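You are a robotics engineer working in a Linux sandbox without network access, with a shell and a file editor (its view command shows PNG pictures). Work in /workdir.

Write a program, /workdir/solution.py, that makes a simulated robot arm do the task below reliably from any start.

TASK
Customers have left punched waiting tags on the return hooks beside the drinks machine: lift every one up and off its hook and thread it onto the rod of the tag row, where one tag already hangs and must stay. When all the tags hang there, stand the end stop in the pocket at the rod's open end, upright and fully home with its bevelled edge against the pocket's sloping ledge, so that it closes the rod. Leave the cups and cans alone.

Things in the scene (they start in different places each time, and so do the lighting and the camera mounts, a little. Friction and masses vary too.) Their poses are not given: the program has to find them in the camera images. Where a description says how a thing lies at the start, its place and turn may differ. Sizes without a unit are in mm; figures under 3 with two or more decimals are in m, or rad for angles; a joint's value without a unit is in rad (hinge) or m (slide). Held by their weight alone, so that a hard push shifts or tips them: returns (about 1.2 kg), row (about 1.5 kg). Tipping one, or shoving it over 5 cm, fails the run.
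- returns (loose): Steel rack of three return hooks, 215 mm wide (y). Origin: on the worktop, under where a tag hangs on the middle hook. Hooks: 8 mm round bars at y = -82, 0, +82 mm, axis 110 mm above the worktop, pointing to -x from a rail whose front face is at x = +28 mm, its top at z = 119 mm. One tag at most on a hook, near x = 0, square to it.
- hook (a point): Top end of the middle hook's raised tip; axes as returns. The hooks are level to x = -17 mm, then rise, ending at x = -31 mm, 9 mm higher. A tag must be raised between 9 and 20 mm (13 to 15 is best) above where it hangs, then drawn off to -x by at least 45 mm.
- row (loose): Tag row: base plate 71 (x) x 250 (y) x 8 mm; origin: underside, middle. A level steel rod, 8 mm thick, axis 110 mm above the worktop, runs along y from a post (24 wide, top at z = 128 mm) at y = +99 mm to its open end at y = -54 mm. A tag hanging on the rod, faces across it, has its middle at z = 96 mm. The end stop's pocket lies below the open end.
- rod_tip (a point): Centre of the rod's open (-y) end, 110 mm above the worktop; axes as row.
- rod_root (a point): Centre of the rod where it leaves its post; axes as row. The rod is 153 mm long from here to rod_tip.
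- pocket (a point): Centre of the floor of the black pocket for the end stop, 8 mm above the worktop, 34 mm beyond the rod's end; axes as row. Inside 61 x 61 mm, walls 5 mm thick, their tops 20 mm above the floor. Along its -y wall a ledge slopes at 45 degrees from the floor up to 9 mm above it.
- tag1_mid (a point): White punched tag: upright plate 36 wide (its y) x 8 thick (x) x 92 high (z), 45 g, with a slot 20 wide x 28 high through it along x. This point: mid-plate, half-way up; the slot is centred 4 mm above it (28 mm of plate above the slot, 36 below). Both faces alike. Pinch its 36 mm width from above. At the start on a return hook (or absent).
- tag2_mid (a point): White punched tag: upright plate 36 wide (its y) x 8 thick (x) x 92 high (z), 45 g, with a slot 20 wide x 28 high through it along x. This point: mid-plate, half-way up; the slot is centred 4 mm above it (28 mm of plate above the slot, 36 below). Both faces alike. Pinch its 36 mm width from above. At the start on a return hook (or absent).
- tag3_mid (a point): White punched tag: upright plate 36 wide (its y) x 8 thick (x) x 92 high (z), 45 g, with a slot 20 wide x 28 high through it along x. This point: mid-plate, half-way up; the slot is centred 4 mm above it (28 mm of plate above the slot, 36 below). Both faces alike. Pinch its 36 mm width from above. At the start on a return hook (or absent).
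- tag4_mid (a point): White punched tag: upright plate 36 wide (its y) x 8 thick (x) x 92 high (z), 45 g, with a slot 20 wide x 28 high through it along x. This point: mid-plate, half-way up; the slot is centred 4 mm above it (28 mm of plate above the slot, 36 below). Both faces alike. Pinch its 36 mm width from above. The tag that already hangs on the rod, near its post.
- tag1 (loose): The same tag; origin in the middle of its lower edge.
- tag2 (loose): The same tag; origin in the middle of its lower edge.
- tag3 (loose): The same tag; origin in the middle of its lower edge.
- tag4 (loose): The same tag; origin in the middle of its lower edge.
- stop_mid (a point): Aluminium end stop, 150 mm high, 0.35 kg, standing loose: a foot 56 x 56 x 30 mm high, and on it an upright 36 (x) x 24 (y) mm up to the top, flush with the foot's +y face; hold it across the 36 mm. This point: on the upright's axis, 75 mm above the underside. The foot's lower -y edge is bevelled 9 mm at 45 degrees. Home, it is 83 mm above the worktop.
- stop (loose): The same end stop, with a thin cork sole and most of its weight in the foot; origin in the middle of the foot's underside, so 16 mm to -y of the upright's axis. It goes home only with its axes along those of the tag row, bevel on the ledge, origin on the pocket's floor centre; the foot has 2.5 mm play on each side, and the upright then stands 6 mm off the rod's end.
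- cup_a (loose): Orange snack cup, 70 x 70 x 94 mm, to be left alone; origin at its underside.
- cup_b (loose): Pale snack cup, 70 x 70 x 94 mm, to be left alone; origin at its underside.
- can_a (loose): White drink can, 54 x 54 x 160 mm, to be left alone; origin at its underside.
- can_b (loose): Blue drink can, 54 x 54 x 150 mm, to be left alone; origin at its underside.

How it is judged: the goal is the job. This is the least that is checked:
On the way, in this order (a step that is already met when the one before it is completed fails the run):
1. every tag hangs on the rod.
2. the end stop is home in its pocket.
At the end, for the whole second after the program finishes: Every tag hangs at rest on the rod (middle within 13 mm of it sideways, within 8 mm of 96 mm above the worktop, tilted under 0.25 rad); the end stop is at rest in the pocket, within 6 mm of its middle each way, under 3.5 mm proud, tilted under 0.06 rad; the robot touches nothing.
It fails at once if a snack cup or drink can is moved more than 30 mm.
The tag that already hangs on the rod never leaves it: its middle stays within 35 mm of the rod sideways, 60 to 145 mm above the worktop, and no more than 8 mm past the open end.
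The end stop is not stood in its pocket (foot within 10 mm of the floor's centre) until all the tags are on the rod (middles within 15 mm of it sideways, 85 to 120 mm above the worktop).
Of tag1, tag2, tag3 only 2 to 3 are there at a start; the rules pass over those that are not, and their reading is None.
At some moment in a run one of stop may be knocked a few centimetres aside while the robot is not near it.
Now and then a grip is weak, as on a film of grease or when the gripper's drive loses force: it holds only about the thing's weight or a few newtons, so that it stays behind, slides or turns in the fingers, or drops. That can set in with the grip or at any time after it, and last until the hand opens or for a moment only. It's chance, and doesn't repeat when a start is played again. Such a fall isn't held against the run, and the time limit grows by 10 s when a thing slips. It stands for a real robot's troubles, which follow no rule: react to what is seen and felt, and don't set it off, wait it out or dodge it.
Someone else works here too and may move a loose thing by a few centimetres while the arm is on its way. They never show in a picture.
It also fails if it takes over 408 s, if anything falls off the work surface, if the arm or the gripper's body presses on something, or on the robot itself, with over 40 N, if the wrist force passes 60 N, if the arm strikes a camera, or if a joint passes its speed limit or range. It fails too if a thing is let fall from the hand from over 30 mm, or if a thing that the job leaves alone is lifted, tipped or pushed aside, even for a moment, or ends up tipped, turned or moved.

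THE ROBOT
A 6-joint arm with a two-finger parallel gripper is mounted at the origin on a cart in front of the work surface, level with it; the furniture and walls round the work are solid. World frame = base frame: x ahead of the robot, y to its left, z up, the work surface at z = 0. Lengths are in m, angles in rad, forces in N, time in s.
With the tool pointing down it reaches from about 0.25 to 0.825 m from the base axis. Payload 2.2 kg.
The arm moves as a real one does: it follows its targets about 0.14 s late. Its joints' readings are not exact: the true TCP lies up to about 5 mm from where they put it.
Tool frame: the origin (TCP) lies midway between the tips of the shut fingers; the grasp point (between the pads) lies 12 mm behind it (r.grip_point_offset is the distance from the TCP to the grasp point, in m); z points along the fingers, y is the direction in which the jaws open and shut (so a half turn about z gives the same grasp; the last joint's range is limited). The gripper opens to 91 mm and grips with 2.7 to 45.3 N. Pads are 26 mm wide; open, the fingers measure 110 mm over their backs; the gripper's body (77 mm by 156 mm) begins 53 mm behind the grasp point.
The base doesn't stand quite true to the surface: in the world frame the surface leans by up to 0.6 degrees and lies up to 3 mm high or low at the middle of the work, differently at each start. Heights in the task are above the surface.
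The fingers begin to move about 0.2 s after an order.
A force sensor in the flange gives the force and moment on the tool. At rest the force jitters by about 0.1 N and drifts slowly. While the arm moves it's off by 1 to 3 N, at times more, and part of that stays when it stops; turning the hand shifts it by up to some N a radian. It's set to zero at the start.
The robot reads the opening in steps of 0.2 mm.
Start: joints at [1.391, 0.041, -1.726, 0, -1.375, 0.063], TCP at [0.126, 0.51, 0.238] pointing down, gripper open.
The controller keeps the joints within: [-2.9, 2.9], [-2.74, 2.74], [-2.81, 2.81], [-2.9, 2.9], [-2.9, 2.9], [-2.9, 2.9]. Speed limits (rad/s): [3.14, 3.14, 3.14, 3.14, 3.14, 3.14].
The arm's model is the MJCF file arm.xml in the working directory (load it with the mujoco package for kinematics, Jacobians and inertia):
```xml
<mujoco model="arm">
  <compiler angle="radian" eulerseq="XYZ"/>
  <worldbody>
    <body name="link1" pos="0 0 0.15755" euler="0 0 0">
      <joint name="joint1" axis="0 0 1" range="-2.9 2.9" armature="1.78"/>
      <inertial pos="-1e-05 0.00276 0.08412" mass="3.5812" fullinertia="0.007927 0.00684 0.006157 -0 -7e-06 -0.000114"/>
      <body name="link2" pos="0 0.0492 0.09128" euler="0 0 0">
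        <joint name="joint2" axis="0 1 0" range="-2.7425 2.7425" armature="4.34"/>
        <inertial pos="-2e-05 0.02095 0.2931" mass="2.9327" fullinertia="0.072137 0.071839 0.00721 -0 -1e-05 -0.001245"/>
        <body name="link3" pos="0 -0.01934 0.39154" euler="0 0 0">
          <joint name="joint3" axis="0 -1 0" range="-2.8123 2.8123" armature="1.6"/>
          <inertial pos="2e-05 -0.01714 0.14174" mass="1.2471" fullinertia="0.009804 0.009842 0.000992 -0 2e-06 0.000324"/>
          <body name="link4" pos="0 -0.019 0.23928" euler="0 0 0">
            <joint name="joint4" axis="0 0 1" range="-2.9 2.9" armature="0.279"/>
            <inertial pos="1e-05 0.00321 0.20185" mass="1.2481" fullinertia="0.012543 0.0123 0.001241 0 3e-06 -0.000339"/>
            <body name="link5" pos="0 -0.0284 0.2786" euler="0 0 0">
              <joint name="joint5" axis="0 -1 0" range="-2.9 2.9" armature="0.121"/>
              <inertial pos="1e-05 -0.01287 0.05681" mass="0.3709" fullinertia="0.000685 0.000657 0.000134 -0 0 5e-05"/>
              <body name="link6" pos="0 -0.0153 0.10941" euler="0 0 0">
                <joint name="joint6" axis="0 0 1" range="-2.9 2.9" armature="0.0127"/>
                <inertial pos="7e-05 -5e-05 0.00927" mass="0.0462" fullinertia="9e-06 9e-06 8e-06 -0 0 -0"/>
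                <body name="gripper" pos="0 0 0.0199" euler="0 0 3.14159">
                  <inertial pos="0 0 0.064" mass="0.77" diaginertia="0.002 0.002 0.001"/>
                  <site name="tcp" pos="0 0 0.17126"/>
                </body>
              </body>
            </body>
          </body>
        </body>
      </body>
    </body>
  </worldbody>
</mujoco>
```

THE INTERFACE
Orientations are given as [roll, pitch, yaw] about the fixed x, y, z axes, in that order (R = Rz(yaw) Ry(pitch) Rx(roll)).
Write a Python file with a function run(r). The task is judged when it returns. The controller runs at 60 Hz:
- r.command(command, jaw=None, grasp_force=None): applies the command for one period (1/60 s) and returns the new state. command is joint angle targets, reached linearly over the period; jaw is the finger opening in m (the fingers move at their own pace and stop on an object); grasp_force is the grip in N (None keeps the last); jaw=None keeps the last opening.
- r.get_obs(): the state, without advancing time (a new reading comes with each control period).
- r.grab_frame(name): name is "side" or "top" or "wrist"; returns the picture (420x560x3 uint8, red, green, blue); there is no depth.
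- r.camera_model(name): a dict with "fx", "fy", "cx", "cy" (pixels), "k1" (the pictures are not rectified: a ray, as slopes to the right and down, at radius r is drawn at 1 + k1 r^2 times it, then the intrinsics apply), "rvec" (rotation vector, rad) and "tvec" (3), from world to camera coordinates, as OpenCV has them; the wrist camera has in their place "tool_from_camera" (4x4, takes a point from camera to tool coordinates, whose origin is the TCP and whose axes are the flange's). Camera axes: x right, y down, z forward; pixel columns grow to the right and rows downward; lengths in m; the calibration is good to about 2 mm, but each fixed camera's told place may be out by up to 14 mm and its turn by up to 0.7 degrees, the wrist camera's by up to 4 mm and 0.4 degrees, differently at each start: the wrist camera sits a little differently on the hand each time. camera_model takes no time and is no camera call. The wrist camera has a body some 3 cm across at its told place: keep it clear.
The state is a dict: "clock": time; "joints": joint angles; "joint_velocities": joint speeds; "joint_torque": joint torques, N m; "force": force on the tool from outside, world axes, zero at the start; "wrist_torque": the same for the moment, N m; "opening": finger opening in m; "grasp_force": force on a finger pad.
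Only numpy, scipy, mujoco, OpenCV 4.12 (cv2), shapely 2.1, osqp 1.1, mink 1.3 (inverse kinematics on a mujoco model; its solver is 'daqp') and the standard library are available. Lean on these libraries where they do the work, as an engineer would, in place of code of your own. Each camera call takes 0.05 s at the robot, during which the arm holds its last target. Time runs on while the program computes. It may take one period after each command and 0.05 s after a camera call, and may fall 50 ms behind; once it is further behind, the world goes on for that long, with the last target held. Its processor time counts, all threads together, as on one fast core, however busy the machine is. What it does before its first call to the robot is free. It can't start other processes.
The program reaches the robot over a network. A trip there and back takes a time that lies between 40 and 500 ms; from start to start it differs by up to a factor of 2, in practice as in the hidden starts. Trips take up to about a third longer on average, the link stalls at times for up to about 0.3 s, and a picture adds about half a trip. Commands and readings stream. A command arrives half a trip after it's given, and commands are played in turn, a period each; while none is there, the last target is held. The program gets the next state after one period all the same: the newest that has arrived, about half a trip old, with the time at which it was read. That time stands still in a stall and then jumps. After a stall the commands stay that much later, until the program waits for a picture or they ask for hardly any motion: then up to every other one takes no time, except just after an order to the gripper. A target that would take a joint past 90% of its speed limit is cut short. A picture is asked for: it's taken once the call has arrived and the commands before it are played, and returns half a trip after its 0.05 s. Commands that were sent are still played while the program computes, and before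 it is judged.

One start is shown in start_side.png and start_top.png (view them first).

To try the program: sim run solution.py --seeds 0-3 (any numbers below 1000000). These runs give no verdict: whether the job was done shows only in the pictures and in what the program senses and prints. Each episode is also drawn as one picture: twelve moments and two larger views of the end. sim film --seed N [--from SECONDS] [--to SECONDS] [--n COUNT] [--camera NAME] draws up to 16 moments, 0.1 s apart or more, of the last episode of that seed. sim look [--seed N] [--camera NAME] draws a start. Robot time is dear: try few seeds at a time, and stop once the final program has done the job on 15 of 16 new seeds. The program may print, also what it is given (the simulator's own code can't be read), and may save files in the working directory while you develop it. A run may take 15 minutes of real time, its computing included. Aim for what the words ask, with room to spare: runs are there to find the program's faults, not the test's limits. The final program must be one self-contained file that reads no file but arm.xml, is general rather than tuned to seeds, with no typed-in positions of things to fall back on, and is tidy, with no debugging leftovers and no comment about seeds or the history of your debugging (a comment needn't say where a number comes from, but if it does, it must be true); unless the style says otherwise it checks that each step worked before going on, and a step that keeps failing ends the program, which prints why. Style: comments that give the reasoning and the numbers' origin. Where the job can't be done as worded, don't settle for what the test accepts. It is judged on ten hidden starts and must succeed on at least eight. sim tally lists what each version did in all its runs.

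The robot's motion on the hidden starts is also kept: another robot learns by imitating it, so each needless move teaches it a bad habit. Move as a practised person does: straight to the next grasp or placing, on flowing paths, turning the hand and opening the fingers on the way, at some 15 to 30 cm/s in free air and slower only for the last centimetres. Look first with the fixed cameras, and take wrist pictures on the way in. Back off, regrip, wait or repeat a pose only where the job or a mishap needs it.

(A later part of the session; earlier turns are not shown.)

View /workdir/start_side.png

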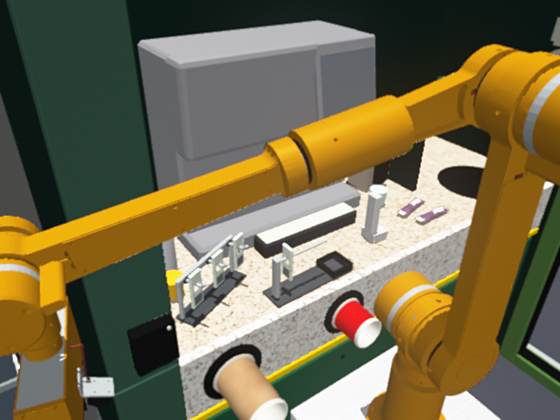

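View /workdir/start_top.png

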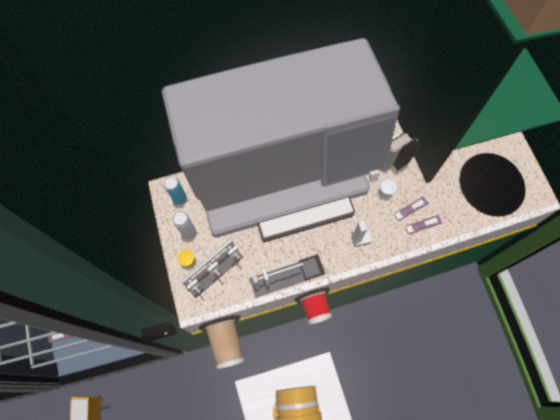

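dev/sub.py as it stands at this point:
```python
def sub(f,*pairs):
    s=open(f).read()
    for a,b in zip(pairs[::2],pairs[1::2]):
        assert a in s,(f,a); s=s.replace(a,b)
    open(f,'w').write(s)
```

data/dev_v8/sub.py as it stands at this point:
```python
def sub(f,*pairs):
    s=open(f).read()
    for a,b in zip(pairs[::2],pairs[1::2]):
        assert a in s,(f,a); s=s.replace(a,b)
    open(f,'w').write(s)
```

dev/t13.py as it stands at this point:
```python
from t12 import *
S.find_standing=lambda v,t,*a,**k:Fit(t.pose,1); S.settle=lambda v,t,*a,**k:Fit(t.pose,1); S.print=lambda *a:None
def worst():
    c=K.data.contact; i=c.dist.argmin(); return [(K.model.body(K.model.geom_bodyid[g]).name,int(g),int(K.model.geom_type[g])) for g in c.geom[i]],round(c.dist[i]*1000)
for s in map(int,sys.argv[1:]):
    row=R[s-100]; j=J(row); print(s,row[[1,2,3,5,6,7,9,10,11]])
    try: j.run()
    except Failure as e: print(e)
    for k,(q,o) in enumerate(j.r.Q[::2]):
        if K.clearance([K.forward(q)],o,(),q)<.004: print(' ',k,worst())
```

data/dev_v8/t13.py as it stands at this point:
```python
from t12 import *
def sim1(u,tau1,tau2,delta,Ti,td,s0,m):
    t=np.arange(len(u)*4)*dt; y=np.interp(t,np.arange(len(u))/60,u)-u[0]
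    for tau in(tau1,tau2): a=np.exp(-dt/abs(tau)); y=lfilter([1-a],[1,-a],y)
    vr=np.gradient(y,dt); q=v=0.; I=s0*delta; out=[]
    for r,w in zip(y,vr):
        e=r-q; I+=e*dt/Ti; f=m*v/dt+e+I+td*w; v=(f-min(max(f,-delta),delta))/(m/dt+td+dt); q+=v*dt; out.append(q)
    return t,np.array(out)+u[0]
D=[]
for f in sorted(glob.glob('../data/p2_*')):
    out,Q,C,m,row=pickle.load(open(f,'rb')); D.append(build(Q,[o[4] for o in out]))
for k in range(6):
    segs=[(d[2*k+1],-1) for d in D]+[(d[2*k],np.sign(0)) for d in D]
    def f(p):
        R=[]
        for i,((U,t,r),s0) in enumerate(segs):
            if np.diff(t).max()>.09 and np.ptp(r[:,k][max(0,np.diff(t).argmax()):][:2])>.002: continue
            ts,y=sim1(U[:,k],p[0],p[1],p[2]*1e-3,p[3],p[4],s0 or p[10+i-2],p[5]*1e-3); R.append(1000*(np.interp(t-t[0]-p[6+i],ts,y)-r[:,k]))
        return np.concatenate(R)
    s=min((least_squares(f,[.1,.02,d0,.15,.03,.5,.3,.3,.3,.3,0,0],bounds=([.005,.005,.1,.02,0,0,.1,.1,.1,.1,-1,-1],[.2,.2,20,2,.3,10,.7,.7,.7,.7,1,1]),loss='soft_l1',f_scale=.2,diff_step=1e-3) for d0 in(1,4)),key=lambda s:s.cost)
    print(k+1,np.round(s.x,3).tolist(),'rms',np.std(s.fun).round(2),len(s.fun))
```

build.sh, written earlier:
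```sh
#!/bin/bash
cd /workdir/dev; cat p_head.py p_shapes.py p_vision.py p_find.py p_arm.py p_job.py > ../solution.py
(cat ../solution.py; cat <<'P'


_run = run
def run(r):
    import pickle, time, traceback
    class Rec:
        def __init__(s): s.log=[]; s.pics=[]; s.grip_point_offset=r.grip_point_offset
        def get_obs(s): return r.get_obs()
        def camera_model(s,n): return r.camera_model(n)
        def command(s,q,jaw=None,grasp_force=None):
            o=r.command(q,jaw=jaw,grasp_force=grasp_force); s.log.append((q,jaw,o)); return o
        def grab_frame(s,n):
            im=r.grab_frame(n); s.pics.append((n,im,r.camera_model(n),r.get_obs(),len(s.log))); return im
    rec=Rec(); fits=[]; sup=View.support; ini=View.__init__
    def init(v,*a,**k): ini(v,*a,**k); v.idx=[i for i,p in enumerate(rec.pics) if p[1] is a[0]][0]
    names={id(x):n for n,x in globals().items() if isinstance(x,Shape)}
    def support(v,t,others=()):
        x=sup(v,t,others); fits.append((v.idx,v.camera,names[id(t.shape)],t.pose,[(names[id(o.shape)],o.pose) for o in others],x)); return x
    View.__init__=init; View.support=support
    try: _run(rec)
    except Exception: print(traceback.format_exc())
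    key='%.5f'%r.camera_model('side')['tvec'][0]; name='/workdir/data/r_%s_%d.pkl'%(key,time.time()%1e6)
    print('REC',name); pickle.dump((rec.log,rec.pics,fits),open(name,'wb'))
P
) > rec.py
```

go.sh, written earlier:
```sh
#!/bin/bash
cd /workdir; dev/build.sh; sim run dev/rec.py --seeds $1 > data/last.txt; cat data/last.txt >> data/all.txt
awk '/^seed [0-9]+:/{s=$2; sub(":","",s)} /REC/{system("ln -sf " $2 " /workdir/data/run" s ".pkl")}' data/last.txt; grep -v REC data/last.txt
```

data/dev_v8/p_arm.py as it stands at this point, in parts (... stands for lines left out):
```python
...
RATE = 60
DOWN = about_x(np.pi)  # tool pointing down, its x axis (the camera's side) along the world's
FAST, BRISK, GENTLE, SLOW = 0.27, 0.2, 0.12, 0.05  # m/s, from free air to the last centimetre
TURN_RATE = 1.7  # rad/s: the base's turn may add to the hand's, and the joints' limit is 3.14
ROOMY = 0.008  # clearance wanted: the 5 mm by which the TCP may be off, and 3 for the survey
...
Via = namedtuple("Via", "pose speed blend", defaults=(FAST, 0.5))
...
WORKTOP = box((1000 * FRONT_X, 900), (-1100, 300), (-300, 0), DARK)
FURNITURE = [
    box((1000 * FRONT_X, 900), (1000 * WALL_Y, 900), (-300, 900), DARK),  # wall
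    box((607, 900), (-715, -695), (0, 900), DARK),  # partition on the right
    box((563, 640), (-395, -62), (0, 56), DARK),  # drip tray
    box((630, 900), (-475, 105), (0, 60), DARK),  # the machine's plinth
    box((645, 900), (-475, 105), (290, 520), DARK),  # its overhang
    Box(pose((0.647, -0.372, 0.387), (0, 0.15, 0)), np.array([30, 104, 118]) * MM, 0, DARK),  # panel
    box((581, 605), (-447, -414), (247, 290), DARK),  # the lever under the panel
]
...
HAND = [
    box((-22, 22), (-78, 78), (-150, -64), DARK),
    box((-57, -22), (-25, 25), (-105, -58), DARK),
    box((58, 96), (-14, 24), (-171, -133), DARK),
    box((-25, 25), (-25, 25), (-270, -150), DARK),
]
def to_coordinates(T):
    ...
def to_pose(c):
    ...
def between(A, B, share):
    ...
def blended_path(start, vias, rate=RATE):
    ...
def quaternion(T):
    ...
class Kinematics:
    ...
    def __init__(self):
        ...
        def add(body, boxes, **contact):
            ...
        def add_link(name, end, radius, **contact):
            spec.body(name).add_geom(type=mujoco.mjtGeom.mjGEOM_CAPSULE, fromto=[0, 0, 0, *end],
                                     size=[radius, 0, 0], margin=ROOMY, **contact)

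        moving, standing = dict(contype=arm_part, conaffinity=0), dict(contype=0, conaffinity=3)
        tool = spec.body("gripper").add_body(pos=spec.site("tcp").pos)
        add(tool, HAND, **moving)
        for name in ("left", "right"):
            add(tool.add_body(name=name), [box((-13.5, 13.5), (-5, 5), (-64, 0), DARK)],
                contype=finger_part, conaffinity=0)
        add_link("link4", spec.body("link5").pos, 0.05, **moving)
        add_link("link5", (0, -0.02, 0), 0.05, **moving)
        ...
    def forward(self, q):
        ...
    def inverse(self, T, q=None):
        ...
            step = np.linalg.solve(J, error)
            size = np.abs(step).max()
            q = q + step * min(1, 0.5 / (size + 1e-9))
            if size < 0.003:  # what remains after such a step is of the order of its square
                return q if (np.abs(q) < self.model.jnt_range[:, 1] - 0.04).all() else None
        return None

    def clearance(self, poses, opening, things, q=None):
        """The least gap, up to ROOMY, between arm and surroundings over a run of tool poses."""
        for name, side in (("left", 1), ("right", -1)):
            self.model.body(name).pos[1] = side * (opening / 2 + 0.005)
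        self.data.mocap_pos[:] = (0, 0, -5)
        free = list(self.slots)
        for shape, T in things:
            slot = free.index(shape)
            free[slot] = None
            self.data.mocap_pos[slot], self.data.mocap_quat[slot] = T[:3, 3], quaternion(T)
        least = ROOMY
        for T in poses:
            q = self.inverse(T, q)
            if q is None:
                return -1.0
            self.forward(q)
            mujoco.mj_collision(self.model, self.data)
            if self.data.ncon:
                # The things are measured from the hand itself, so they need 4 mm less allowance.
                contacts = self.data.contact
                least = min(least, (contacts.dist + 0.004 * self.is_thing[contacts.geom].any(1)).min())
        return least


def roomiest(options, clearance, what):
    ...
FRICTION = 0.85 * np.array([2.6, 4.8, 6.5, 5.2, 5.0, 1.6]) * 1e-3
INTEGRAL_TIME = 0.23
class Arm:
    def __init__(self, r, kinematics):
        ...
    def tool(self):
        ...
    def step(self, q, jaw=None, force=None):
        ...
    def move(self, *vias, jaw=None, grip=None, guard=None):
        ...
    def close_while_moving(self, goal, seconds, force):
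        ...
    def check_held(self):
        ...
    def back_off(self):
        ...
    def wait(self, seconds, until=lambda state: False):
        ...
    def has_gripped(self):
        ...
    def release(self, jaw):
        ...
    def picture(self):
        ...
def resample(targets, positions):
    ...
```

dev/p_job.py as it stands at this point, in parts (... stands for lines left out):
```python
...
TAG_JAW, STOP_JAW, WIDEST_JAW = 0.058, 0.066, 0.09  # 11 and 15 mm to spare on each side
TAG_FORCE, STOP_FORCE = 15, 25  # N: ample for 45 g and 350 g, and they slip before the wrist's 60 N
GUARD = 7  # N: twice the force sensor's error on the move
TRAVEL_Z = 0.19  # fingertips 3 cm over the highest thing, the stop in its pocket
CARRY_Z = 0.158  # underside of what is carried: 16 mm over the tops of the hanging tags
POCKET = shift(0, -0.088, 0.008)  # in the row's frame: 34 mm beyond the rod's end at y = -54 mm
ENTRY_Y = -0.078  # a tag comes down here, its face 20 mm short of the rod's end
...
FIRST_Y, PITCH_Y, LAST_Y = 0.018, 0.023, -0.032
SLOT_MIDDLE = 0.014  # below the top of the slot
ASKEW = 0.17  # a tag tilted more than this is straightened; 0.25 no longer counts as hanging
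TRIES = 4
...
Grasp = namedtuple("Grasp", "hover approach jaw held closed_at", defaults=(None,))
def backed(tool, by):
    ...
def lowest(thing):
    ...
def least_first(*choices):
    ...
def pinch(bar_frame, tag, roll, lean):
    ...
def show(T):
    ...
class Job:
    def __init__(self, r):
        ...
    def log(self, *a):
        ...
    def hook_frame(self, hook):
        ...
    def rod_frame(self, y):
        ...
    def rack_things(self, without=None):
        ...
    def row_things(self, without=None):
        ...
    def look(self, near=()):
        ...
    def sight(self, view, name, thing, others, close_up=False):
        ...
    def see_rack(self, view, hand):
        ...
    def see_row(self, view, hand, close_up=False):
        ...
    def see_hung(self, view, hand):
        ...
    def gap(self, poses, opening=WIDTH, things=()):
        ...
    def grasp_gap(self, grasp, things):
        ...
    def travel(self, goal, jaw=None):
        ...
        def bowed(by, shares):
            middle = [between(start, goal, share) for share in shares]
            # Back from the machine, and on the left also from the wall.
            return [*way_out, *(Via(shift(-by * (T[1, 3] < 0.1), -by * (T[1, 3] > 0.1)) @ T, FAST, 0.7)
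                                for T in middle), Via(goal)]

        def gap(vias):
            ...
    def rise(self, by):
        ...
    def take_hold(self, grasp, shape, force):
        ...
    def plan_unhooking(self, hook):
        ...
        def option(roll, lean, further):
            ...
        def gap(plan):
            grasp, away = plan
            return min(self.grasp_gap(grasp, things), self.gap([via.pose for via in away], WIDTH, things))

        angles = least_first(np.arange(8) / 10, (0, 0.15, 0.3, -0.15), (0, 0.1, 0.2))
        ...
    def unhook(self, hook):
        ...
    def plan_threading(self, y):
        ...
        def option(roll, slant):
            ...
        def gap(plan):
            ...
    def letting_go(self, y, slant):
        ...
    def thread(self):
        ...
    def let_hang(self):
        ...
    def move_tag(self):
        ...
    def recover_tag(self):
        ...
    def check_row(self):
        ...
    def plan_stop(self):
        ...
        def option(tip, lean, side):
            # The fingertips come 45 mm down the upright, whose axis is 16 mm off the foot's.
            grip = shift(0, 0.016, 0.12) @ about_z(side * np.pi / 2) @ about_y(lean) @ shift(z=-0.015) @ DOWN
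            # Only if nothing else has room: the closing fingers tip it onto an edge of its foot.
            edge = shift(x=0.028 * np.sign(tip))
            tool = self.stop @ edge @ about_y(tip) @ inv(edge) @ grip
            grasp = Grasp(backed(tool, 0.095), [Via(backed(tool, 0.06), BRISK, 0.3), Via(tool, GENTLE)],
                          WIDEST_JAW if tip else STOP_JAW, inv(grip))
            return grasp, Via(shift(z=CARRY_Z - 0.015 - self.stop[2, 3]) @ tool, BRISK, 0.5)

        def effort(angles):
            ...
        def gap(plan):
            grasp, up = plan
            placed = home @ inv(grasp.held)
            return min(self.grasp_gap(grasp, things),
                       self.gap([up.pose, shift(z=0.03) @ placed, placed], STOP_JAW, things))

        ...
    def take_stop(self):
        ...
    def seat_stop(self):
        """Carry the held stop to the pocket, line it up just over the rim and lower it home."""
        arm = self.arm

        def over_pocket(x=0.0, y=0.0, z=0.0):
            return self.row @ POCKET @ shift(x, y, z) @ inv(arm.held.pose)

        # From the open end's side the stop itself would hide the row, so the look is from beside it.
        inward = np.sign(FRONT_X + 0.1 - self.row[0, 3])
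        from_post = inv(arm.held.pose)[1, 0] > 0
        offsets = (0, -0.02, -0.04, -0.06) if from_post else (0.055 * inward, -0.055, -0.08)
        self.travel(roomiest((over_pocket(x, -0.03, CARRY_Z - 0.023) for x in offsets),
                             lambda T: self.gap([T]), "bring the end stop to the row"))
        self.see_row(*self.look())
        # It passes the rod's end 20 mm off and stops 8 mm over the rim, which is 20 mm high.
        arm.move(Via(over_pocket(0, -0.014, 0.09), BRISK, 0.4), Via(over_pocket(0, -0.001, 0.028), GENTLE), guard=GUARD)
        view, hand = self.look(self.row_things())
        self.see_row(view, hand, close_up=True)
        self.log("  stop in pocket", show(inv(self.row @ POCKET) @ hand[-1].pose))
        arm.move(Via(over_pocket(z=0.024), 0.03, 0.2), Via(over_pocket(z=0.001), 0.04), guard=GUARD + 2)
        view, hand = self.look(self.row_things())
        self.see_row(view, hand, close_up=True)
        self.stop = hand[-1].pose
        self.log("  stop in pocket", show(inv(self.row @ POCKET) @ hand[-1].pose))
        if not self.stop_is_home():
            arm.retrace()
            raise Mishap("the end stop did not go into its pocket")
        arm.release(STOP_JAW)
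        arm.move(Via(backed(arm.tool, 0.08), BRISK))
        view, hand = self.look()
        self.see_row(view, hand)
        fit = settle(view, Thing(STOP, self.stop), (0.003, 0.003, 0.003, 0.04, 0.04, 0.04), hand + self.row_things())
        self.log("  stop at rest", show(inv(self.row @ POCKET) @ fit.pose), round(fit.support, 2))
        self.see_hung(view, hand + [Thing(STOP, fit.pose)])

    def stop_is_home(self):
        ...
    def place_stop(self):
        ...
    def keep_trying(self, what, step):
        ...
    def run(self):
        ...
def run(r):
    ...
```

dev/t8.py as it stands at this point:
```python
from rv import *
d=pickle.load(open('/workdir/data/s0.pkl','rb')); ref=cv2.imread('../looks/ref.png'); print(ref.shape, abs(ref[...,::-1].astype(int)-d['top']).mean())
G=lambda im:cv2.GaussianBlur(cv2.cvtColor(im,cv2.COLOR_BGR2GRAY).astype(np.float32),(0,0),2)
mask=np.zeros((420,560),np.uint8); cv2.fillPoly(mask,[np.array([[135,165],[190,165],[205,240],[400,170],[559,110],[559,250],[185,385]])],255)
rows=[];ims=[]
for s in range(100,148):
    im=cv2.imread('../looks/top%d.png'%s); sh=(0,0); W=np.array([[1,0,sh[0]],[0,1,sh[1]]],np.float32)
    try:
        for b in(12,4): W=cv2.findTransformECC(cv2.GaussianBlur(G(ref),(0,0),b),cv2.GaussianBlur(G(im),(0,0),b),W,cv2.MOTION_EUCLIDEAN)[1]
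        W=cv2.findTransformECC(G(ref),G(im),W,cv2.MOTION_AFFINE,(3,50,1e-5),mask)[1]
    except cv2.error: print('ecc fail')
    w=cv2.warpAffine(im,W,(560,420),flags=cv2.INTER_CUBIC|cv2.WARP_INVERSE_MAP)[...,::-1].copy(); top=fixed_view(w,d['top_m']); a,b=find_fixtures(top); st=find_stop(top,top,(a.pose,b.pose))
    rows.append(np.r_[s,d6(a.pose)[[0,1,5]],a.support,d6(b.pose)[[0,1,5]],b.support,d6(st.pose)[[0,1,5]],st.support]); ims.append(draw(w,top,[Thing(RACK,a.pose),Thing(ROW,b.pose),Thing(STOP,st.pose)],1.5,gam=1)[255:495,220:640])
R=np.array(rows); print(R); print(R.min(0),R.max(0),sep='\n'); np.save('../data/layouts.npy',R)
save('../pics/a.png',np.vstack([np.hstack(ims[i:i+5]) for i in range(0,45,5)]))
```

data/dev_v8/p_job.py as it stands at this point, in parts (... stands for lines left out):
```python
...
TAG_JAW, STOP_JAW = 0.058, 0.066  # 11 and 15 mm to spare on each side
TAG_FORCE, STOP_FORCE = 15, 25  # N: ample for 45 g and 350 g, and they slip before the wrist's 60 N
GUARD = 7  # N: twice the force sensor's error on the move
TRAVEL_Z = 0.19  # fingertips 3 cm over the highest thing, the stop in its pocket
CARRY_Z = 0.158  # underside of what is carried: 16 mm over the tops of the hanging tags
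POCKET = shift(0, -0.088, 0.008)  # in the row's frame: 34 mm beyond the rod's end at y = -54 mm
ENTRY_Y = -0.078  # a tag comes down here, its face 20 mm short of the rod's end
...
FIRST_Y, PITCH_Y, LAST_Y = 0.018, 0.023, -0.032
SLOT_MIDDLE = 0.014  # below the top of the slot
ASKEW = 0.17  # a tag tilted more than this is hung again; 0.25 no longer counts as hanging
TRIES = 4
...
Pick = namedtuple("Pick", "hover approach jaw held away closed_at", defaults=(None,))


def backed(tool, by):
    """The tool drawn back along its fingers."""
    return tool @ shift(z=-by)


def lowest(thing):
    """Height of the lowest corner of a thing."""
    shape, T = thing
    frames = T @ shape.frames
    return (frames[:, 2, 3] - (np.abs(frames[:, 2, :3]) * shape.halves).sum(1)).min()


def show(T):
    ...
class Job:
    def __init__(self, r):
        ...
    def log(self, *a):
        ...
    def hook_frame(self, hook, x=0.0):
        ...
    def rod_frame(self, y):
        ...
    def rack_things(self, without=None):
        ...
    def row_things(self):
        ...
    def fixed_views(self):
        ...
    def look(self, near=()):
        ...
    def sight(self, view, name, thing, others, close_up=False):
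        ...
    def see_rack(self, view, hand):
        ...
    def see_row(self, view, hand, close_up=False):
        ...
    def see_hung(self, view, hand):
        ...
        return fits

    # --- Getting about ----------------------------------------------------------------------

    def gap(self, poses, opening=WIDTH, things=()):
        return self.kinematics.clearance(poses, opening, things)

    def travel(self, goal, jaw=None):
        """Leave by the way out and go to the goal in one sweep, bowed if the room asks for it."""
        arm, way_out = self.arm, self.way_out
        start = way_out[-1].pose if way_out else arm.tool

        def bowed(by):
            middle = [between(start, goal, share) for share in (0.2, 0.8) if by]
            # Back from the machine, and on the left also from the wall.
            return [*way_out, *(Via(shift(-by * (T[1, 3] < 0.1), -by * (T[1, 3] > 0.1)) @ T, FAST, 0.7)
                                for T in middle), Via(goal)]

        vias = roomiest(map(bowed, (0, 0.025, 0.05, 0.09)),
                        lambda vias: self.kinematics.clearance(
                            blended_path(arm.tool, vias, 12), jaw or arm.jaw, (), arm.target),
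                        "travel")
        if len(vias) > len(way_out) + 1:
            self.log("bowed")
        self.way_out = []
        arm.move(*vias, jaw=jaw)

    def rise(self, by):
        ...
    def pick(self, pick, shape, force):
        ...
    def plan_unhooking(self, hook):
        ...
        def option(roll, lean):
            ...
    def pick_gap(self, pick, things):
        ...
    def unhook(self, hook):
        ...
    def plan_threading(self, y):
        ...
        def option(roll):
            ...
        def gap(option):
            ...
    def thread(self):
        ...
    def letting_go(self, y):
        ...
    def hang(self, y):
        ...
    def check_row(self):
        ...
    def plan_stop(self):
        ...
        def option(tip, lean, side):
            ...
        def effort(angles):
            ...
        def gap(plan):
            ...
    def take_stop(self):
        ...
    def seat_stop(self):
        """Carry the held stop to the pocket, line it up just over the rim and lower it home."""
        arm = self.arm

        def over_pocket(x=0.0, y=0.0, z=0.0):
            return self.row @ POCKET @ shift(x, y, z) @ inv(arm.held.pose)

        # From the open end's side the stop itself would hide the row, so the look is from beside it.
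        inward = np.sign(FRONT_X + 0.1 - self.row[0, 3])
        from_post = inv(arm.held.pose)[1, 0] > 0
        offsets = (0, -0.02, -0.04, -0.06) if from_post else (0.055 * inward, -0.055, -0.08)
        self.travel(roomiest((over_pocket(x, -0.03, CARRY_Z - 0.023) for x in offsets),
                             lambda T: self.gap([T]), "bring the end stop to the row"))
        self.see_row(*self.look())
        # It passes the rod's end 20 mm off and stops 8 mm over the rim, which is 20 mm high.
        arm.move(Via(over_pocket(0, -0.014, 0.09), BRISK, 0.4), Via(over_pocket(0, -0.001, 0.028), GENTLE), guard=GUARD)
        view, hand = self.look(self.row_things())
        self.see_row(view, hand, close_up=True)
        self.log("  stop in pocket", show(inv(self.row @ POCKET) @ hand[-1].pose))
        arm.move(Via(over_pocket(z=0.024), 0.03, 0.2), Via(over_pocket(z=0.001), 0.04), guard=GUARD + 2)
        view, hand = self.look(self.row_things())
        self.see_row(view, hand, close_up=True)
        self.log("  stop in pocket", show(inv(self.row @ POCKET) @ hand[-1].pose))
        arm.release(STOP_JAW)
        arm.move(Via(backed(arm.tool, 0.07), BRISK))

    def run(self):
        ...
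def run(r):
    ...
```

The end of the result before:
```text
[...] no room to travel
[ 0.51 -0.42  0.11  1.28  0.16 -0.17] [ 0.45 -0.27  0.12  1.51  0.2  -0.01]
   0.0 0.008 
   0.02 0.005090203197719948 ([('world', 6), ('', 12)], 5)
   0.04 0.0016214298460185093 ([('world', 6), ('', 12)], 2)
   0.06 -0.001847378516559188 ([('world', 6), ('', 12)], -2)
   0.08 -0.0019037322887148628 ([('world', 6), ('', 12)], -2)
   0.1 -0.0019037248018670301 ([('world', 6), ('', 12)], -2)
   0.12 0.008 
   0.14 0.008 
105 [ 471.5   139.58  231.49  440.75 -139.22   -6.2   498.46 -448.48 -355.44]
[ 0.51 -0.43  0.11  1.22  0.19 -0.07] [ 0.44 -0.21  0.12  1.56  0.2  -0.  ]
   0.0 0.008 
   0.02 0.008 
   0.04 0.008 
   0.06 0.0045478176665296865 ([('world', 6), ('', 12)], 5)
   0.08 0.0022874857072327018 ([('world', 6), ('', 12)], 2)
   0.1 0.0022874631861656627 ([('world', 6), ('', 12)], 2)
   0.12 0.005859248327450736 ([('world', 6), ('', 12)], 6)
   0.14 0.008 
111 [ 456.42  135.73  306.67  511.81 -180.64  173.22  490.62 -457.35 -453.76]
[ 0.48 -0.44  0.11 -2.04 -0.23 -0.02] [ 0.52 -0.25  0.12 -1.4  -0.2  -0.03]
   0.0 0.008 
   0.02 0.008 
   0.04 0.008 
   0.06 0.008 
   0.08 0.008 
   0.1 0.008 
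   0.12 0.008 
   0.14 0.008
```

```bash
cd /workdir/dev; python3 - <<'E'
from sub import sub
sub('p_arm.py','''                contype=finger_part, conaffinity=0)
''','''                contype=finger_part, conaffinity=0)
        add(tool.add_body(name="carried"), STOP.boxes, contype=finger_part, conaffinity=0)
''','''    def clearance(self, poses, opening, things, q=None):
        """The least gap, up to ROOMY, between arm and surroundings over a run of tool poses."""
''','''    def clearance(self, poses, opening, things, q=None, carried=shift(z=-5)):
        """The least gap, up to ROOMY, between arm and surroundings over a run of tool poses.

        carried is the stop's pose in tool axes. What is not wanted is put 5 m out of the way.
        """
        body = self.model.body("carried")
        body.pos, body.quat = carried[:3, 3], quaternion(carried)
''')
sub('p_job.py','''            return grasp, Via(shift(z=CARRY_Z - 0.015 - self.stop[2, 3]) @ tool, BRISK, 0.5)
''','''            # It leaves the way it came, which for a leaning hand is away from the machine.
            return grasp, Via(backed(tool, (CARRY_Z - 0.015 - self.stop[2, 3]) / -tool[2, 2]), BRISK, 0.5)
''','''            return min(self.grasp_gap(grasp, things),
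                       self.gap([up.pose, shift(z=0.03) @ placed, placed], STOP_JAW, things))
''','''            lifting = [between(grasp.approach[-1].pose, up.pose, share) for share in np.linspace(0.2, 1, 5)]
            return min(self.grasp_gap(grasp, things),
                       self.kinematics.clearance(lifting, WIDTH, things, carried=grasp.held),
                       self.gap([shift(z=0.03) @ placed, placed], STOP_JAW, things))
''')
E
./build.sh; python3 t12.py | grep -E "stop|FAIL|bow|gap [^8]"
```

```text
104 cpu 0.2 t 36 gap 8 tag lean 0.10 | stop lean 0.20
105 cpu 0.2 t 35 gap 8 tag lean 0.30 | stop lean 0.20
109 cpu 0.2 t 37 gap 8 stop lean 0.20
110 cpu 0.2 t 37 gap 8 stop lean 0.40
111 cpu 0.3 t 37 gap 2 tag lean 0.20 | bow | stop lean 0.23
121 cpu 0.2 t 34 gap 8 bow | stop lean 0.40
135 cpu 0.2 t 38 gap 8 tag lean 0.30 | stop lean 0.40
138 cpu 0.2 t 37 gap 8 tag lean 0.10 | bow
141 cpu 0.2 t 35 gap 8 stop lean 0.20
146 cpu 0.3 t 35 gap 8 tag lean 0.50 | stop lean 0.40
```

```bash
cd /workdir/dev; sed -i 's/print(. .,k,worst())/print(" ",k,worst(),np.round(to_coordinates(K.forward(q)),3).tolist())/' t13.py; python3 t13.py 111; python3 -c "
import numpy as np
R=np.load('../data/layouts.npy'); np.set_printoptions(suppress=True,precision=0,linewidth=150); print(R[np.argsort(R[:,6])][:,[0,1,2,3,5,6,7,9,10,11]])"
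```

```text
111 [ 456.42  135.73  306.67  511.81 -180.64  173.22  490.62 -457.35 -453.76]
  1004 ([('world', 5, 7), ('', 12, 7)], 2) [0.52, -0.272, 0.211, -1.397, -0.199, -0.036]
[[  103.   474.    37.  -159.   470.  -267.    49.   493.  -458.  1244.]
 [  132.   484.    94.  -361.   467.  -267.  -169.   449.  -457. -3104.]
 [  117.   497.    34.  -368.   430.  -261.   -47.   521.  -460.  1857.]
 [  113.   469.   -11.    34.   486.  -258.  -144.   444.  -474.   363.]
 [  145.   457.    72.   -18.   462.  -246.    89.   447.  -453.  2397.]
 [  135.   482.   139.   188.   488.  -243.    -9.   496.  -442. -2798.]
 [  125.   497.    76.  -545.   482.  -233.   131.   475.  -470.  2358.]
 [  138.   446.    94.  -246.   491.  -223.  -145.   491.  -435. -1141.]
 [  129.   507.    48.  -248.   448.  -221.  -209.   443.  -468.  2254.]
 [  102.   520.   157.  -225.   438.  -214.   -12.   420.  -415.  2185.]
 [  116.   500.   101.   144.   447.  -201.     2.   457.  -480. -1206.]
 [  121.   514.    62.  -275.   459.  -198.   -62.   521.  -445.  -304.]
 [  119.   476.   125.  -422.   507.  -186.  -212.   419.  -380. -1672.]
 [  115.   488.    81.   224.   459.  -181.  -188.   488.  -428. -2128.]
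 [  139.   446.   152.   288.   517.  -181.  -121.   438.  -374.   970.]
 [  111.   456.   136.   307.   512.  -181.   173.   491.  -457.  -454.]
 [  104.   506.    91.  -337.   435.  -177.   -55.   474.  -405. -2060.]
 [  107.   497.   102.   -60.   492.  -177.   178.   429.  -374.  2003.]
 [  122.   492.   100.   -14.   511.  -168.  -182.   443.  -455.  3077.]
 [  136.   481.   113.  -253.   500.  -164.  -133.   446.  -368.  2106.]
 [  112.   501.   124.  -305.   473.  -163.  -113.   455.  -458.   336.]
 [  146.   459.   159.  -298.   502.  -154.    66.   497.  -397.  -206.]
 [  143.   494.   134.  -209.   458.  -152.  -172.   437.  -416.  1136.]
 [  127.   477.   128.    14.   463.  -140.   111.   453.  -422.  1845.]
 [  131.   528.   127.  -166.   439.  -140.     6.   457.  -434.  1274.]
 [  105.   472.   140.   231.   441.  -139.    -6.   498.  -448.  -355.]
 [  133.   538.   122.  -214.   448.  -136.   136.   481.  -336. -3008.]
 [  137.   486.   126.   110.   457.  -135.   -80.   431.  -334. -2886.]
 [  120.   478.   156.   -89.   462.  -129.   -76.   457.  -486.  -503.]
 [  108.   457.   140.   380.   452.  -113.   130.   433.  -312.  -582.]
 [  140.   531.    79.   179.   437.   -46.  -128.   442.  -316.  2237.]
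 [  126.   424.  -245.  -250.   454.    32.   150.   435.  -451. -1573.]
 [  114.   472.  -251.   -94.   496.    62.   -13.   423.  -410.   627.]
 [  147.   432.  -157.  -242.   534.   103.    57.   418.  -424. -1241.]
 [  109.   422.  -293.  -316.   491.   115.   -22.   508.  -399.  1482.]
 [  144.   460.  -197.  -205.   506.   119.   109.   452.  -382.   861.]
 [  110.   451.  -217.  -208.   460.   123.    60.   502.  -409.  3133.]
 [  142.   491.  -180.    -0.   491.   125.  -141.   478.  -443.   159.]
 [  123.   452.  -135.  -178.   476.   129.  -105.   451.  -401.   -66.]
 [  124.   504.  -145.    76.   436.   130.    10.   463.  -312.  2732.]
 [  106.   443.  -230.  -443.   512.   137.  -118.   439.  -469.  2249.]
 [  141.   468.  -127.   -89.   521.   137.   -96.   503.  -383.  1429.]
 [  100.   422.  -218.   106.   465.   139.  -201.   465.  -481.  -668.]
 [  128.   456.  -126.   -54.   467.   140.   116.   464.  -373.   595.]
 [  118.   466.  -187.  -391.   481.   141.   154.   496.  -443.   508.]
 [  134.   446.  -150.   -33.   483.   141.    46.   483.  -366. -3116.]
 [  130.   473.  -147.  -333.   495.   145.   -19.   469.  -366. -1450.]
 [  101.   438.  -143.    -4.   494.   150.   -78.   450.  -373.   927.]]
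```

```bash
cd /workdir/dev; python3 - <<'E'
from sub import sub
sub('p_job.py','''        arm.move(Via(over_pocket(0, -0.014, 0.09), BRISK, 0.4), Via(over_pocket(0, -0.001, 0.028), GENTLE), guard=GUARD)
''','''        arm.move(Via(self.with_room(over_pocket(0, -0.014, 0.09)), BRISK, 0.4),
                 Via(over_pocket(0, -0.001, 0.028), GENTLE), guard=GUARD)
''','''        arm.move(Via(backed(arm.tool, 0.08), BRISK))
''','''        arm.move(Via(backed(arm.tool, 0.05), BRISK, 0.3), Via(self.with_room(backed(arm.tool, 0.08)), BRISK))
''','''    def travel(self, goal, jaw=None):
''','''    def with_room(self, T):
        """A pose in free air, moved towards the robot's side if it is too near machine or wall."""
        return roomiest((drawn_in(T, by) for by in (0, 0.01, 0.02, 0.04, 0.07, 0.11)),
                        lambda T: self.gap([T], self.arm.jaw), "get by")

    def travel(self, goal, jaw=None):
''','''            middle = [between(start, goal, share) for share in shares]
            # Back from the machine, and on the left also from the wall.
            return [*way_out, *(Via(shift(-by * (T[1, 3] < 0.1), -by * (T[1, 3] > 0.1)) @ T, FAST, 0.7)
                                for T in middle), Via(goal)]
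''','''            middle = (Via(drawn_in(between(start, goal, share), by), FAST, 0.7) for share in shares)
            return [*way_out, *middle, Via(goal)]
''','''def lowest(thing):
''','''def drawn_in(tool, by):
    """The tool drawn away from the machine or, if that is further than the wall, from the wall."""
    x, y = tool[:2, 3]
    return (shift(x=-by) if BACK_X - x < WALL_Y - y else shift(y=-by)) @ tool


def lowest(thing):
''')
E
./build.sh; python3 t12.py | grep -E "FAIL|bow|gap [^8]"; ./go.sh 102,146,120,111
```

```text
111 cpu 0.3 t 37 gap 8 tag lean 0.20 | bow | stop lean 0.23
121 cpu 0.2 t 34 gap 8 bow | stop lean 0.40
138 cpu 0.2 t 37 gap 8 tag lean 0.10 | bow
seed 102: ran (38.53 s, 0.77 s of it while the program computed)
  peaks (forces smoothed over 0.04 s; joint_speed as a share of its limit): {'wrist_N': 4.15, 'joint_speed': 0.6}; upsets: ['stop was moved 26 mm at 9.6 s']
  printed:
    4.5 rack searched [ 508.9  158.3    4.5    2.9   -5.4 -193. ] 0.74 0.08
    4.5   hook -82 [  9.1  -5.9  -2.  343.9  -0.4 -10.9] 0.21
    4.5   hook 0 [ 1.1 -0.3 -0.4  4.  -1.5 -6.9] 0.86
    4.5   hook 82 [ -2.2   0.3   0.7   8.5  -1.6 -29.8] 0.79
    4.5 grasp [ 509.3  157.5  110.5    2.9   -5.4 -193. ] 0.058
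    9.9   held [-1.   0.1 -1.4  0.3 -1.3  1.7] 0.79 15.0 0.0358 [-0.   1.1 -0.3]
    9.9 row [ 434.8 -219.4    0.1    1.6   -7.    32.1] 0.9
    9.9   hung 0 [74.7  0.  -0.  -0.9 -0.4  0.5] 0.58
    12.4   held [ 0.  -0.   0.3 -0.  -1.4 -0.1] 0.89 15.0 0.0358 [-0.1 -0.4 -0.4]
    12.4 row [ 434.6 -217.1    0.1    1.9   -8.5   30.1] 0.81
    12.4   rod in tag [ 2.4  0.2 -5.3 -2.8  0.8 -2.1] slant 0
    12.4   error -0.35508826369528745 1.817151025272661
    15.7 rack [ 509.5  157.6    3.9    3.8   -6.9 -196.7] 0.77
    15.7   hook 0 [  12.4    6.4   -2.1 -332.7    0.6   10.8] 0.15
    15.7   hook 82 [ -2.4   0.1   0.9  18.3  -0.  -27.2] 0.72
    15.7 grasp [ 521.5  233.3  110.9  502.2  -55.9 -190.9] 0.0846099547731855
    21.9   held [-0.9  0.2 -0.3  0.8 -2.9  2.5] 0.84 15.0 0.0358 [ 0.1  1.  -0.9]
    21.9 row [ 435.  -219.1   -0.4    2.1   -8.6   32. ] 0.91
    21.9   hung 0 [75.1  0.1  0.  -1.8  1.4  0.3] 0.77
    21.9   hung 1 [16.7 -0.3  0.1  2.  -4.2  1. ] 0.68
    24.0   held [-0.  -0.1  0.2 -0.   0.1  0.2] 0.81 15.0 0.0358 [-0.1 -0.  -0.3]
    24.0 row [ 434.5 -217.6    0.1    2.3   -8.6   30.4] 0.77
    24.0   rod in tag [ 1.2  0.7 -5.7  0.7 99.2 -1.9] slant -0.1
    24.0   error -0.5486165179279807 1.1655753554159087
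    25.6 row [ 434.8 -217.8    0.2    5.8   -9.1   30.1] 0.85
    25.6   hung 0 [75.   0.1  0.2 -1.6  7.1  7. ] 0.73
    25.6   hung 1 [16.8 -0.2  0.1  4.9 -1.8 -2.8] 0.67
    25.6   hung 2 [ -6.4  -1.    0.4  55.7 -11.5   4.1] 0.85
    27.6 stop [ 418.5 -419.8    4.5    0.     0.  2203.5] [ 391.7 -413.    -2.5   15.6    6.7 2191.3] 0.77
    27.6 grasp [ 380.2 -422.4  102.6    5.2   13.   620.5]
    32.1   held [ 0.2  0.1  2.5  0.7 -1.8  2.8] 0.81 24.9 0.036 [ 0.4 -0.  -3. ]
    32.1 row [ 433.4 -215.9    0.9    5.3   -5.5   27.2] 0.84
    33.9   held [ 0.  -0.5  0.3 -3.2 -0.2  0.4] 0.92 24.9 0.036 [ 0.5 -0.2 -3.4]
    33.9 row [ 433.2 -216.6    0.7    5.6   -5.5   28.2] 0.81
    33.9   stop in pocket [ 0.4 -0.7 28.6 -3.3 -0.5 -0.7]
    35.3   held [ 0.  -0.1  0.2 -0.5 -0.1 -0. ] 0.94 24.9 0.036 [ 0.6  0.8 -3.2]
    35.3 row [ 433.2 -216.2    0.2    5.8   -5.4   29. ] 0.91
    35.3   stop in pocket [ 0.2 -0.2  1.7 -0.8 -0.2  0. ]
    37.1 row searched [ 432.8 -216.9    0.8    9.2   -3.5   33.6] 0.62 0.62
    37.1   stop at rest [-0.2  0.2  0.7 -7.9  1.7 -6.5] 0.9
    37.1   hung 0 [  65.     7.    -2.2 -330.     0.     0. ] 0.0
    37.1   hung 1 [13.  -0.3 -0.  31.  -0.1 -0.5] 0.92
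    37.1   hung 2 [-6.  -1.2  0.3 52.5  2.3 -4.7] 0.85
    Done: 3 tags hang on the rod and the end stop is home.
seed 146: ran (41.4 s, 0.98 s of it while the program computed)
  peaks (forces smoothed over 0.04 s; joint_speed as a share of its limit): {'wrist_N': 10.15, 'joint_speed': 0.67}
  printed:
    5.0 rack searched [ 453.8  158.9    2.6   -4.2    8.5 -291. ] 0.63 0.5
    5.0   hook -82 [  1.6   0.2  -0.1  -2.  -10.4   4.7] 0.68
    5.0   hook 0 [  13.8    6.    -1.5 -282.1    0.6  -31.9] 0.17
    5.0 grasp [ 432.8   80.5  109.    -4.2    8.5 -291. ] 0.058
    10.1   held [ -1.6  -0.2  -2.   -0.7 -13.3   2.8] 0.89 15.0 0.0358 [ 1.5 -0.9  0.1]
    10.1 row [ 501.4 -157.6    4.1    0.3    3.4   94.5] 0.81
    10.1   hung 0 [68.8 -0.2 -0.  -3.4  3.7 -5.8] 0.83
    12.5   held [ 0.2  0.   0.3 -0.1 -0.1 -0.1] 0.78 15.0 0.0358 [ 1.  -0.5  1.1]
    12.5 row [ 500.9 -155.     3.2   -1.8    0.2   91.3] 0.58
    12.5   rod in tag [ 3.   0.5 -6.8 -2.8  1.6 -3.2] slant 0
    12.5   error -0.524616406674224 2.6069803971305587
    15.9 rack searched [ 452.9  158.4    1.8   -2.3    4.7 -292.5] 0.64 0.63
    15.9   hook 0 [   9.1    7.1   -2.2 -328.4    6.5   31.3] 0.22
    15.9   hook 82 [ -4.3   0.3   0.3 -10.3  -6.4 -25.2] 0.72
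    15.9 grasp [ 471.5  233.6  108.1  494.1  -68.5 -287.5] 0.08534117724108181
    22.1   held [ 0.5  1.4 -1.   7.1 -8.8 10.5] 0.71 14.9 0.036 [1.6 0.2 0.4]
    22.1 row [ 501.2 -158.4    3.1   -4.4    2.3   93. ] 0.82
    22.1   hung 0 [69.1 -0.   0.1 -2.8  7.1 -2.8] 0.8
    22.1   hung 1 [ 16.   -0.    0.1  55.9   1.5 -12.6] 0.77
    24.5   held [ 1.3 -0.8  2.9  1.8 20.4  4.8] 0.83 14.9 0.036 [ 1.8 -1.1  1.1]
    24.5 row [ 501.1 -156.3    3.    -4.3   -0.7   90.5] 0.71
    24.5   rod in tag [ 0.9  1.2 -8.7 -4.5 29.4 -7.2] slant -0.05
    24.5   error -1.177790513651438 4.524765208615945
    27.0 row [ 501.1 -156.1    2.7   -3.5   -1.9   90.5] 0.81
    27.0   hung 0 [69.5  0.   0.1 -6.5  2.  -4.8] 0.8
    27.0   hung 1 [16.  -0.7  0.1 34.9  2.1  1.5] 0.76
    27.0   hung 2 [ -6.3  -1.5   0.   30.9   6.3 -57.2] 0.76
    27.0 bowed
    30.3 stop [ 502.4 -397.8    2.6   -0.     0.  -178.6] [ 497.9 -396.4    4.5   -2.7    2.1 -198.5] 0.97
    30.3 grasp [  500.7  -383.4   109.8  -180.7  -145.3 -1762.3]
    34.2   held [ -0.2   0.2  -0.1 -12.4   1.3   2.6] 0.96 25.0 0.036 [ 2.4  3.5 -3. ]
    34.2 row [ 498.  -154.8    1.5   -2.1   -2.6   96.7] 0.87
    36.1   held [-0.  -0.   0.  -0.5  0.   0. ] 0.98 25.0 0.036 [ 1.9  3.8 -2.5]
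    36.1 row [ 498.9 -155.2    1.9   -2.3   -2.6   95.7] 0.78
    36.1   stop in pocket [-0.8 -0.7 27.7 -0.6  0.   1. ]
    37.8   held [-0.  -0.   0.  -0.3  0.1  0. ] 0.97 25.0 0.036 [ 0.9  4.4 -0.8]
    37.8 row [ 499.2 -155.1    2.1   -2.3   -2.5   94.9] 0.75
    37.8   stop in pocket [-0.1 -0.1  1.1 -0.6 -0.1  1.2]
    39.8 row searched [ 499.1 -154.7    2.9    0.7    2.8   92. ] 0.68 0.68
    39.8   stop at rest [-0.2 -0.9  1.3 -8.2  3.   4.1] 0.93
    39.8   hung 0 [  59.5    7.    -2.2 -330.     0.     0. ] 0.0
    39.8   hung 1 [ 5.7 -3.  -0.3 98.1  0.3  0. ] 0.0
    39.8   hung 2 [ -6.4  -1.9   0.3  73.5   4.3 -61. ] 0.78
    Done: 3 tags hang on the rod and the end stop is home.
seed 120: ran (39.84 s, 0.62 s of it while the program computed)
  peaks (forces smoothed over 0.04 s; joint_speed as a share of its limit): {'wrist_N': 4.46, 'joint_speed': 0.7}
  printed:
    5.0 rack searched [473.7 158.6   0.6  -3.6  -4.2 -76.8] 0.83 0.53
    5.0   hook -82 [-4.2  0.1 -0.4 -0.4  1.5  3.5] 0.84
    5.0   hook 0 [-3.   0.  -0.3  6.4  3.9 17.1] 0.81
    5.0 grasp [462.7  77.6 106.9  -3.6  -4.2 -76.8] 0.058
    9.9   held [-1.9 -0.1 -1.5 -1.9 -2.4  1.9] 0.85 15.0 0.0358 [-0.5 -0.2 -0.7]
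    9.9 row [ 460.9 -129.4   -0.6   -2.1   -4.3  -49.2] 0.96
    9.9   hung 0 [73.3 -0.  -0.1 -0.4 -0.4  0.6] 0.57
    12.4   held [ 0.1 -0.   0.3 -0.1 -1.2 -0. ] 0.67 15.0 0.0358 [-0.1 -0.2  0.1]
    12.4 row [ 459.5 -127.4   -0.7   -2.1   -2.8  -50.4] 0.77
    12.4   rod in tag [ 2.   1.4 -5.9  1.6  0.7 -1.2] slant 0
    12.4   error -1.4152784560068346 1.7965644287612197
    16.0 rack [472.6 159.2   0.7  -3.1  -0.4 -83.2] 0.83
    16.0   hook -82 [ 13.3  -7.8  -2.1 330.1  -8.9  30. ] 0.19
    16.0   hook 0 [-2.9 -0.1 -0.5 -3.5  3.1  8.1] 0.78
    16.0   hook 82 [  14.1    5.2   -1.5 -260.9   -4.3  -12.9] 0.29
    16.0 grasp [469.7 159.7 106.7  -3.1  -0.4 -83.2] 0.058
    21.1   held [-1.1 -0.1 -1.7 -2.6 -6.1  0.7] 0.86 15.0 0.0358 [ 0.6 -0.3 -0.2]
    21.1 row [ 460.3 -129.9   -0.6   -4.2   -3.2  -49.2] 0.95
    21.1   hung 0 [73.8  0.   0.  -1.2 -0.6  4.4] 0.5
    21.1   hung 1 [ 19.1  -0.1   0.1 -41.1  -4.4   9.9] 0.64
    23.4   held [ 0.   0.   0.2  0.  -0.7  0. ] 0.8 15.0 0.0358 [-0.5 -0.5  0.1]
    23.4 row [ 459.3 -128.6    0.1   -4.2   -2.8  -47.8] 0.73
    23.4   rod in tag [ 1.5  1.1 -5.1  0.4  0.2  1.3] slant 0
    23.4   error -1.0123152449846549 0.9854124709256689
    25.8 row [ 459.5 -127.6    0.8   -1.5   -1.7  -49.4] 0.86
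    25.8   hung 0 [72.3  0.2  0.  -1.5 15.8  2.4] 0.86
    25.8   hung 1 [ 18.8   0.5   0.2 -21.7  -2.7  -7.1] 0.74
    25.8   hung 2 [-5.   0.1  0.1 -7.   3.1  0.6] 0.67
    28.3 stop [ 463.4 -483.     0.6   -0.    -0.  -481.9] [ 458.9 -485.6   -0.4   -5.    -4.3 -446.4] 0.89
    28.3 grasp [ 465.5 -470.6  104.5   -6.9    0.5 1124.4]
    32.9   held [-0.4  0.   1.8  6.4  3.5  0.4] 0.9 25.0 0.036 [-0.2 -0.2 -3.3]
    32.9 row [ 459.7 -127.9   -0.1   -3.5   -3.4  -49.3] 0.92
    34.6   held [-0.   0.2  0.3  0.8  0.1 -0.2] 0.9 25.0 0.036 [-0.4 -0.4 -3.2]
    34.6 row [ 459.2 -128.5   -0.4   -3.6   -2.9  -49.5] 0.97
    34.6   stop in pocket [ 0.5 -0.4 28.6  0.6 -0.4 -0. ]
    36.3   held [ 0.   0.5  0.2  2.2  0.1 -0.2] 0.89 25.0 0.036 [-0.1 -0.2 -3.3]
    36.3 row [ 458.9 -128.5   -0.6   -3.7   -2.5  -49. ] 0.96
    36.3   stop in pocket [ 0.5  0.4  1.6  2.1 -0.7 -0.6]
    38.3 row [ 459.2 -128.    -0.6   -5.8   -1.6  -49. ] 0.81
    38.3   stop at rest [ 0.3  1.   1.2  1.5  1.9 -5.1] 0.89
    38.3   hung 0 [74.3 -0.  -0.  -0.6  0.   4.5] 0.22
    38.3   hung 1 [ 18.6  -0.3   0.2 -50.4  -5.3  11. ] 0.66
    38.3   hung 2 [-5.   0.1  0.1 -6.1 -0.9 -0.7] 0.73
    Done: 3 tags hang on the rod and the end stop is home.
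seed 111: ran (30.83 s, 0.8 s of it while the program computed)
  peaks (forces smoothed over 0.04 s; joint_speed as a share of its limit): {'wrist_N': 3.83, 'joint_speed': 0.5}; upsets: ['stop knocked at 26.1 s']
  printed:
    5.0 rack searched [444.8 151.5   5.4  -4.   -8.2 329.2] 0.74 0.28
    5.0   hook -82 [  13.2    6.2   -1.8 -307.1   -4.9    4.5] 0.16
    5.0   hook 0 [-0.6  0.  -0.2 -1.3 -5.3 19.7] 0.7
    5.0   hook 82 [-2.9 -0.1  0.2 10.4  2.  -7.9] 0.76
    5.0 grasp [443.2 151.6 111.4  -4.   -8.2 329.2] 0.058
    10.3   held [-0.7 -0.1 -0.3  0.6  2.4 -0.5] 0.88 15.0 0.0358 [-0.4  0.5  0.3]
    10.3 row [ 508.3 -184.5    4.9   -2.5   -7.5  192.8] 0.82
    10.3   hung 0 [77.2  0.2 -0.1  2.1  1.3  8.1] 0.74
    12.7   held [ 0.   0.   0.1  0.1 -0.3  0. ] 0.83 15.0 0.0358 [-0.5  0.6  1.7]
    12.7 row [ 506.6 -182.1    4.6   -1.9   -7.5  192.9] 0.77
    12.7   rod in tag [ 2.7  1.1 -6.1 -0.1 -0.4  0.2] slant 0
    12.7   error -1.1964217132411272 1.7958644964673762
    16.5 rack [442.8 150.9   2.9  -3.8  -7.1 323.4] 0.72
    16.5   hook 0 [  10.4    6.    -1.6 -269.    -5.9    4.6] 0.12
    16.5   hook 82 [-2.8 -0.1  0.2  6.4  2.4 -6. ] 0.71
    16.5 grasp [415.3 221.9 114.  293.5  41.4 322. ] 0.07444005528314435
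    22.8   held [ 1.8  0.6  2.2  6.2 -0.1  6.6] 0.79 14.9 0.036 [-0.   0.8  0. ]
    22.8 row [ 507.6 -184.7    4.9   -4.1   -7.1  193.6] 0.83
    22.8   hung 0 [77.5  0.1  0.   1.2  3.5  4. ] 0.83
    22.8   hung 1 [17.8  0.2  0.1 10.9 -2.9 -5.4] 0.79
    25.1   held [ 0.  -0.1  0.1 -0.   0.4  0.2] 0.79 15.0 0.036 [-0.5  0.7  1.8]
    25.1 row [ 506.5 -182.7    5.1   -2.4   -7.1  193.5] 0.77
    25.1   rod in tag [ 2.   0.8 -5.8 -0.2 -2.3 -0.3] slant 0
    25.1   error -0.8679253088554951 1.4930515755424267
    27.1 row [ 506.4 -182.     5.1   -0.3   -7.2  194. ] 0.79
    27.1   hung 0 [77.3 -0.1  0.  -2.8  2.   0.9] 0.76
    27.1   hung 1 [17.7 -0.2  0.2 10.3 -1.4  1.4] 0.76
    27.1   hung 2 [-7.9 -1.2  0.2 76.1 -1.6 10.4] 0.85
    27.1 bowed
    29.3 stop [ 484.7 -457.1    5.4   -0.     0.  -447.2] [ 541.6 -420.3    5.5   -0.9   -4.3 -355.9] 0.97
    Stopped: no room to pick up the end stop
seed 102 drawn, picture: /workdir/pics/film_28_102.png
seed 111 drawn, picture: /workdir/pics/film_28_111.png
seed 120 drawn, picture: /workdir/pics/film_28_120.png
seed 146 drawn, picture: /workdir/pics/film_28_146.png
4 run
```

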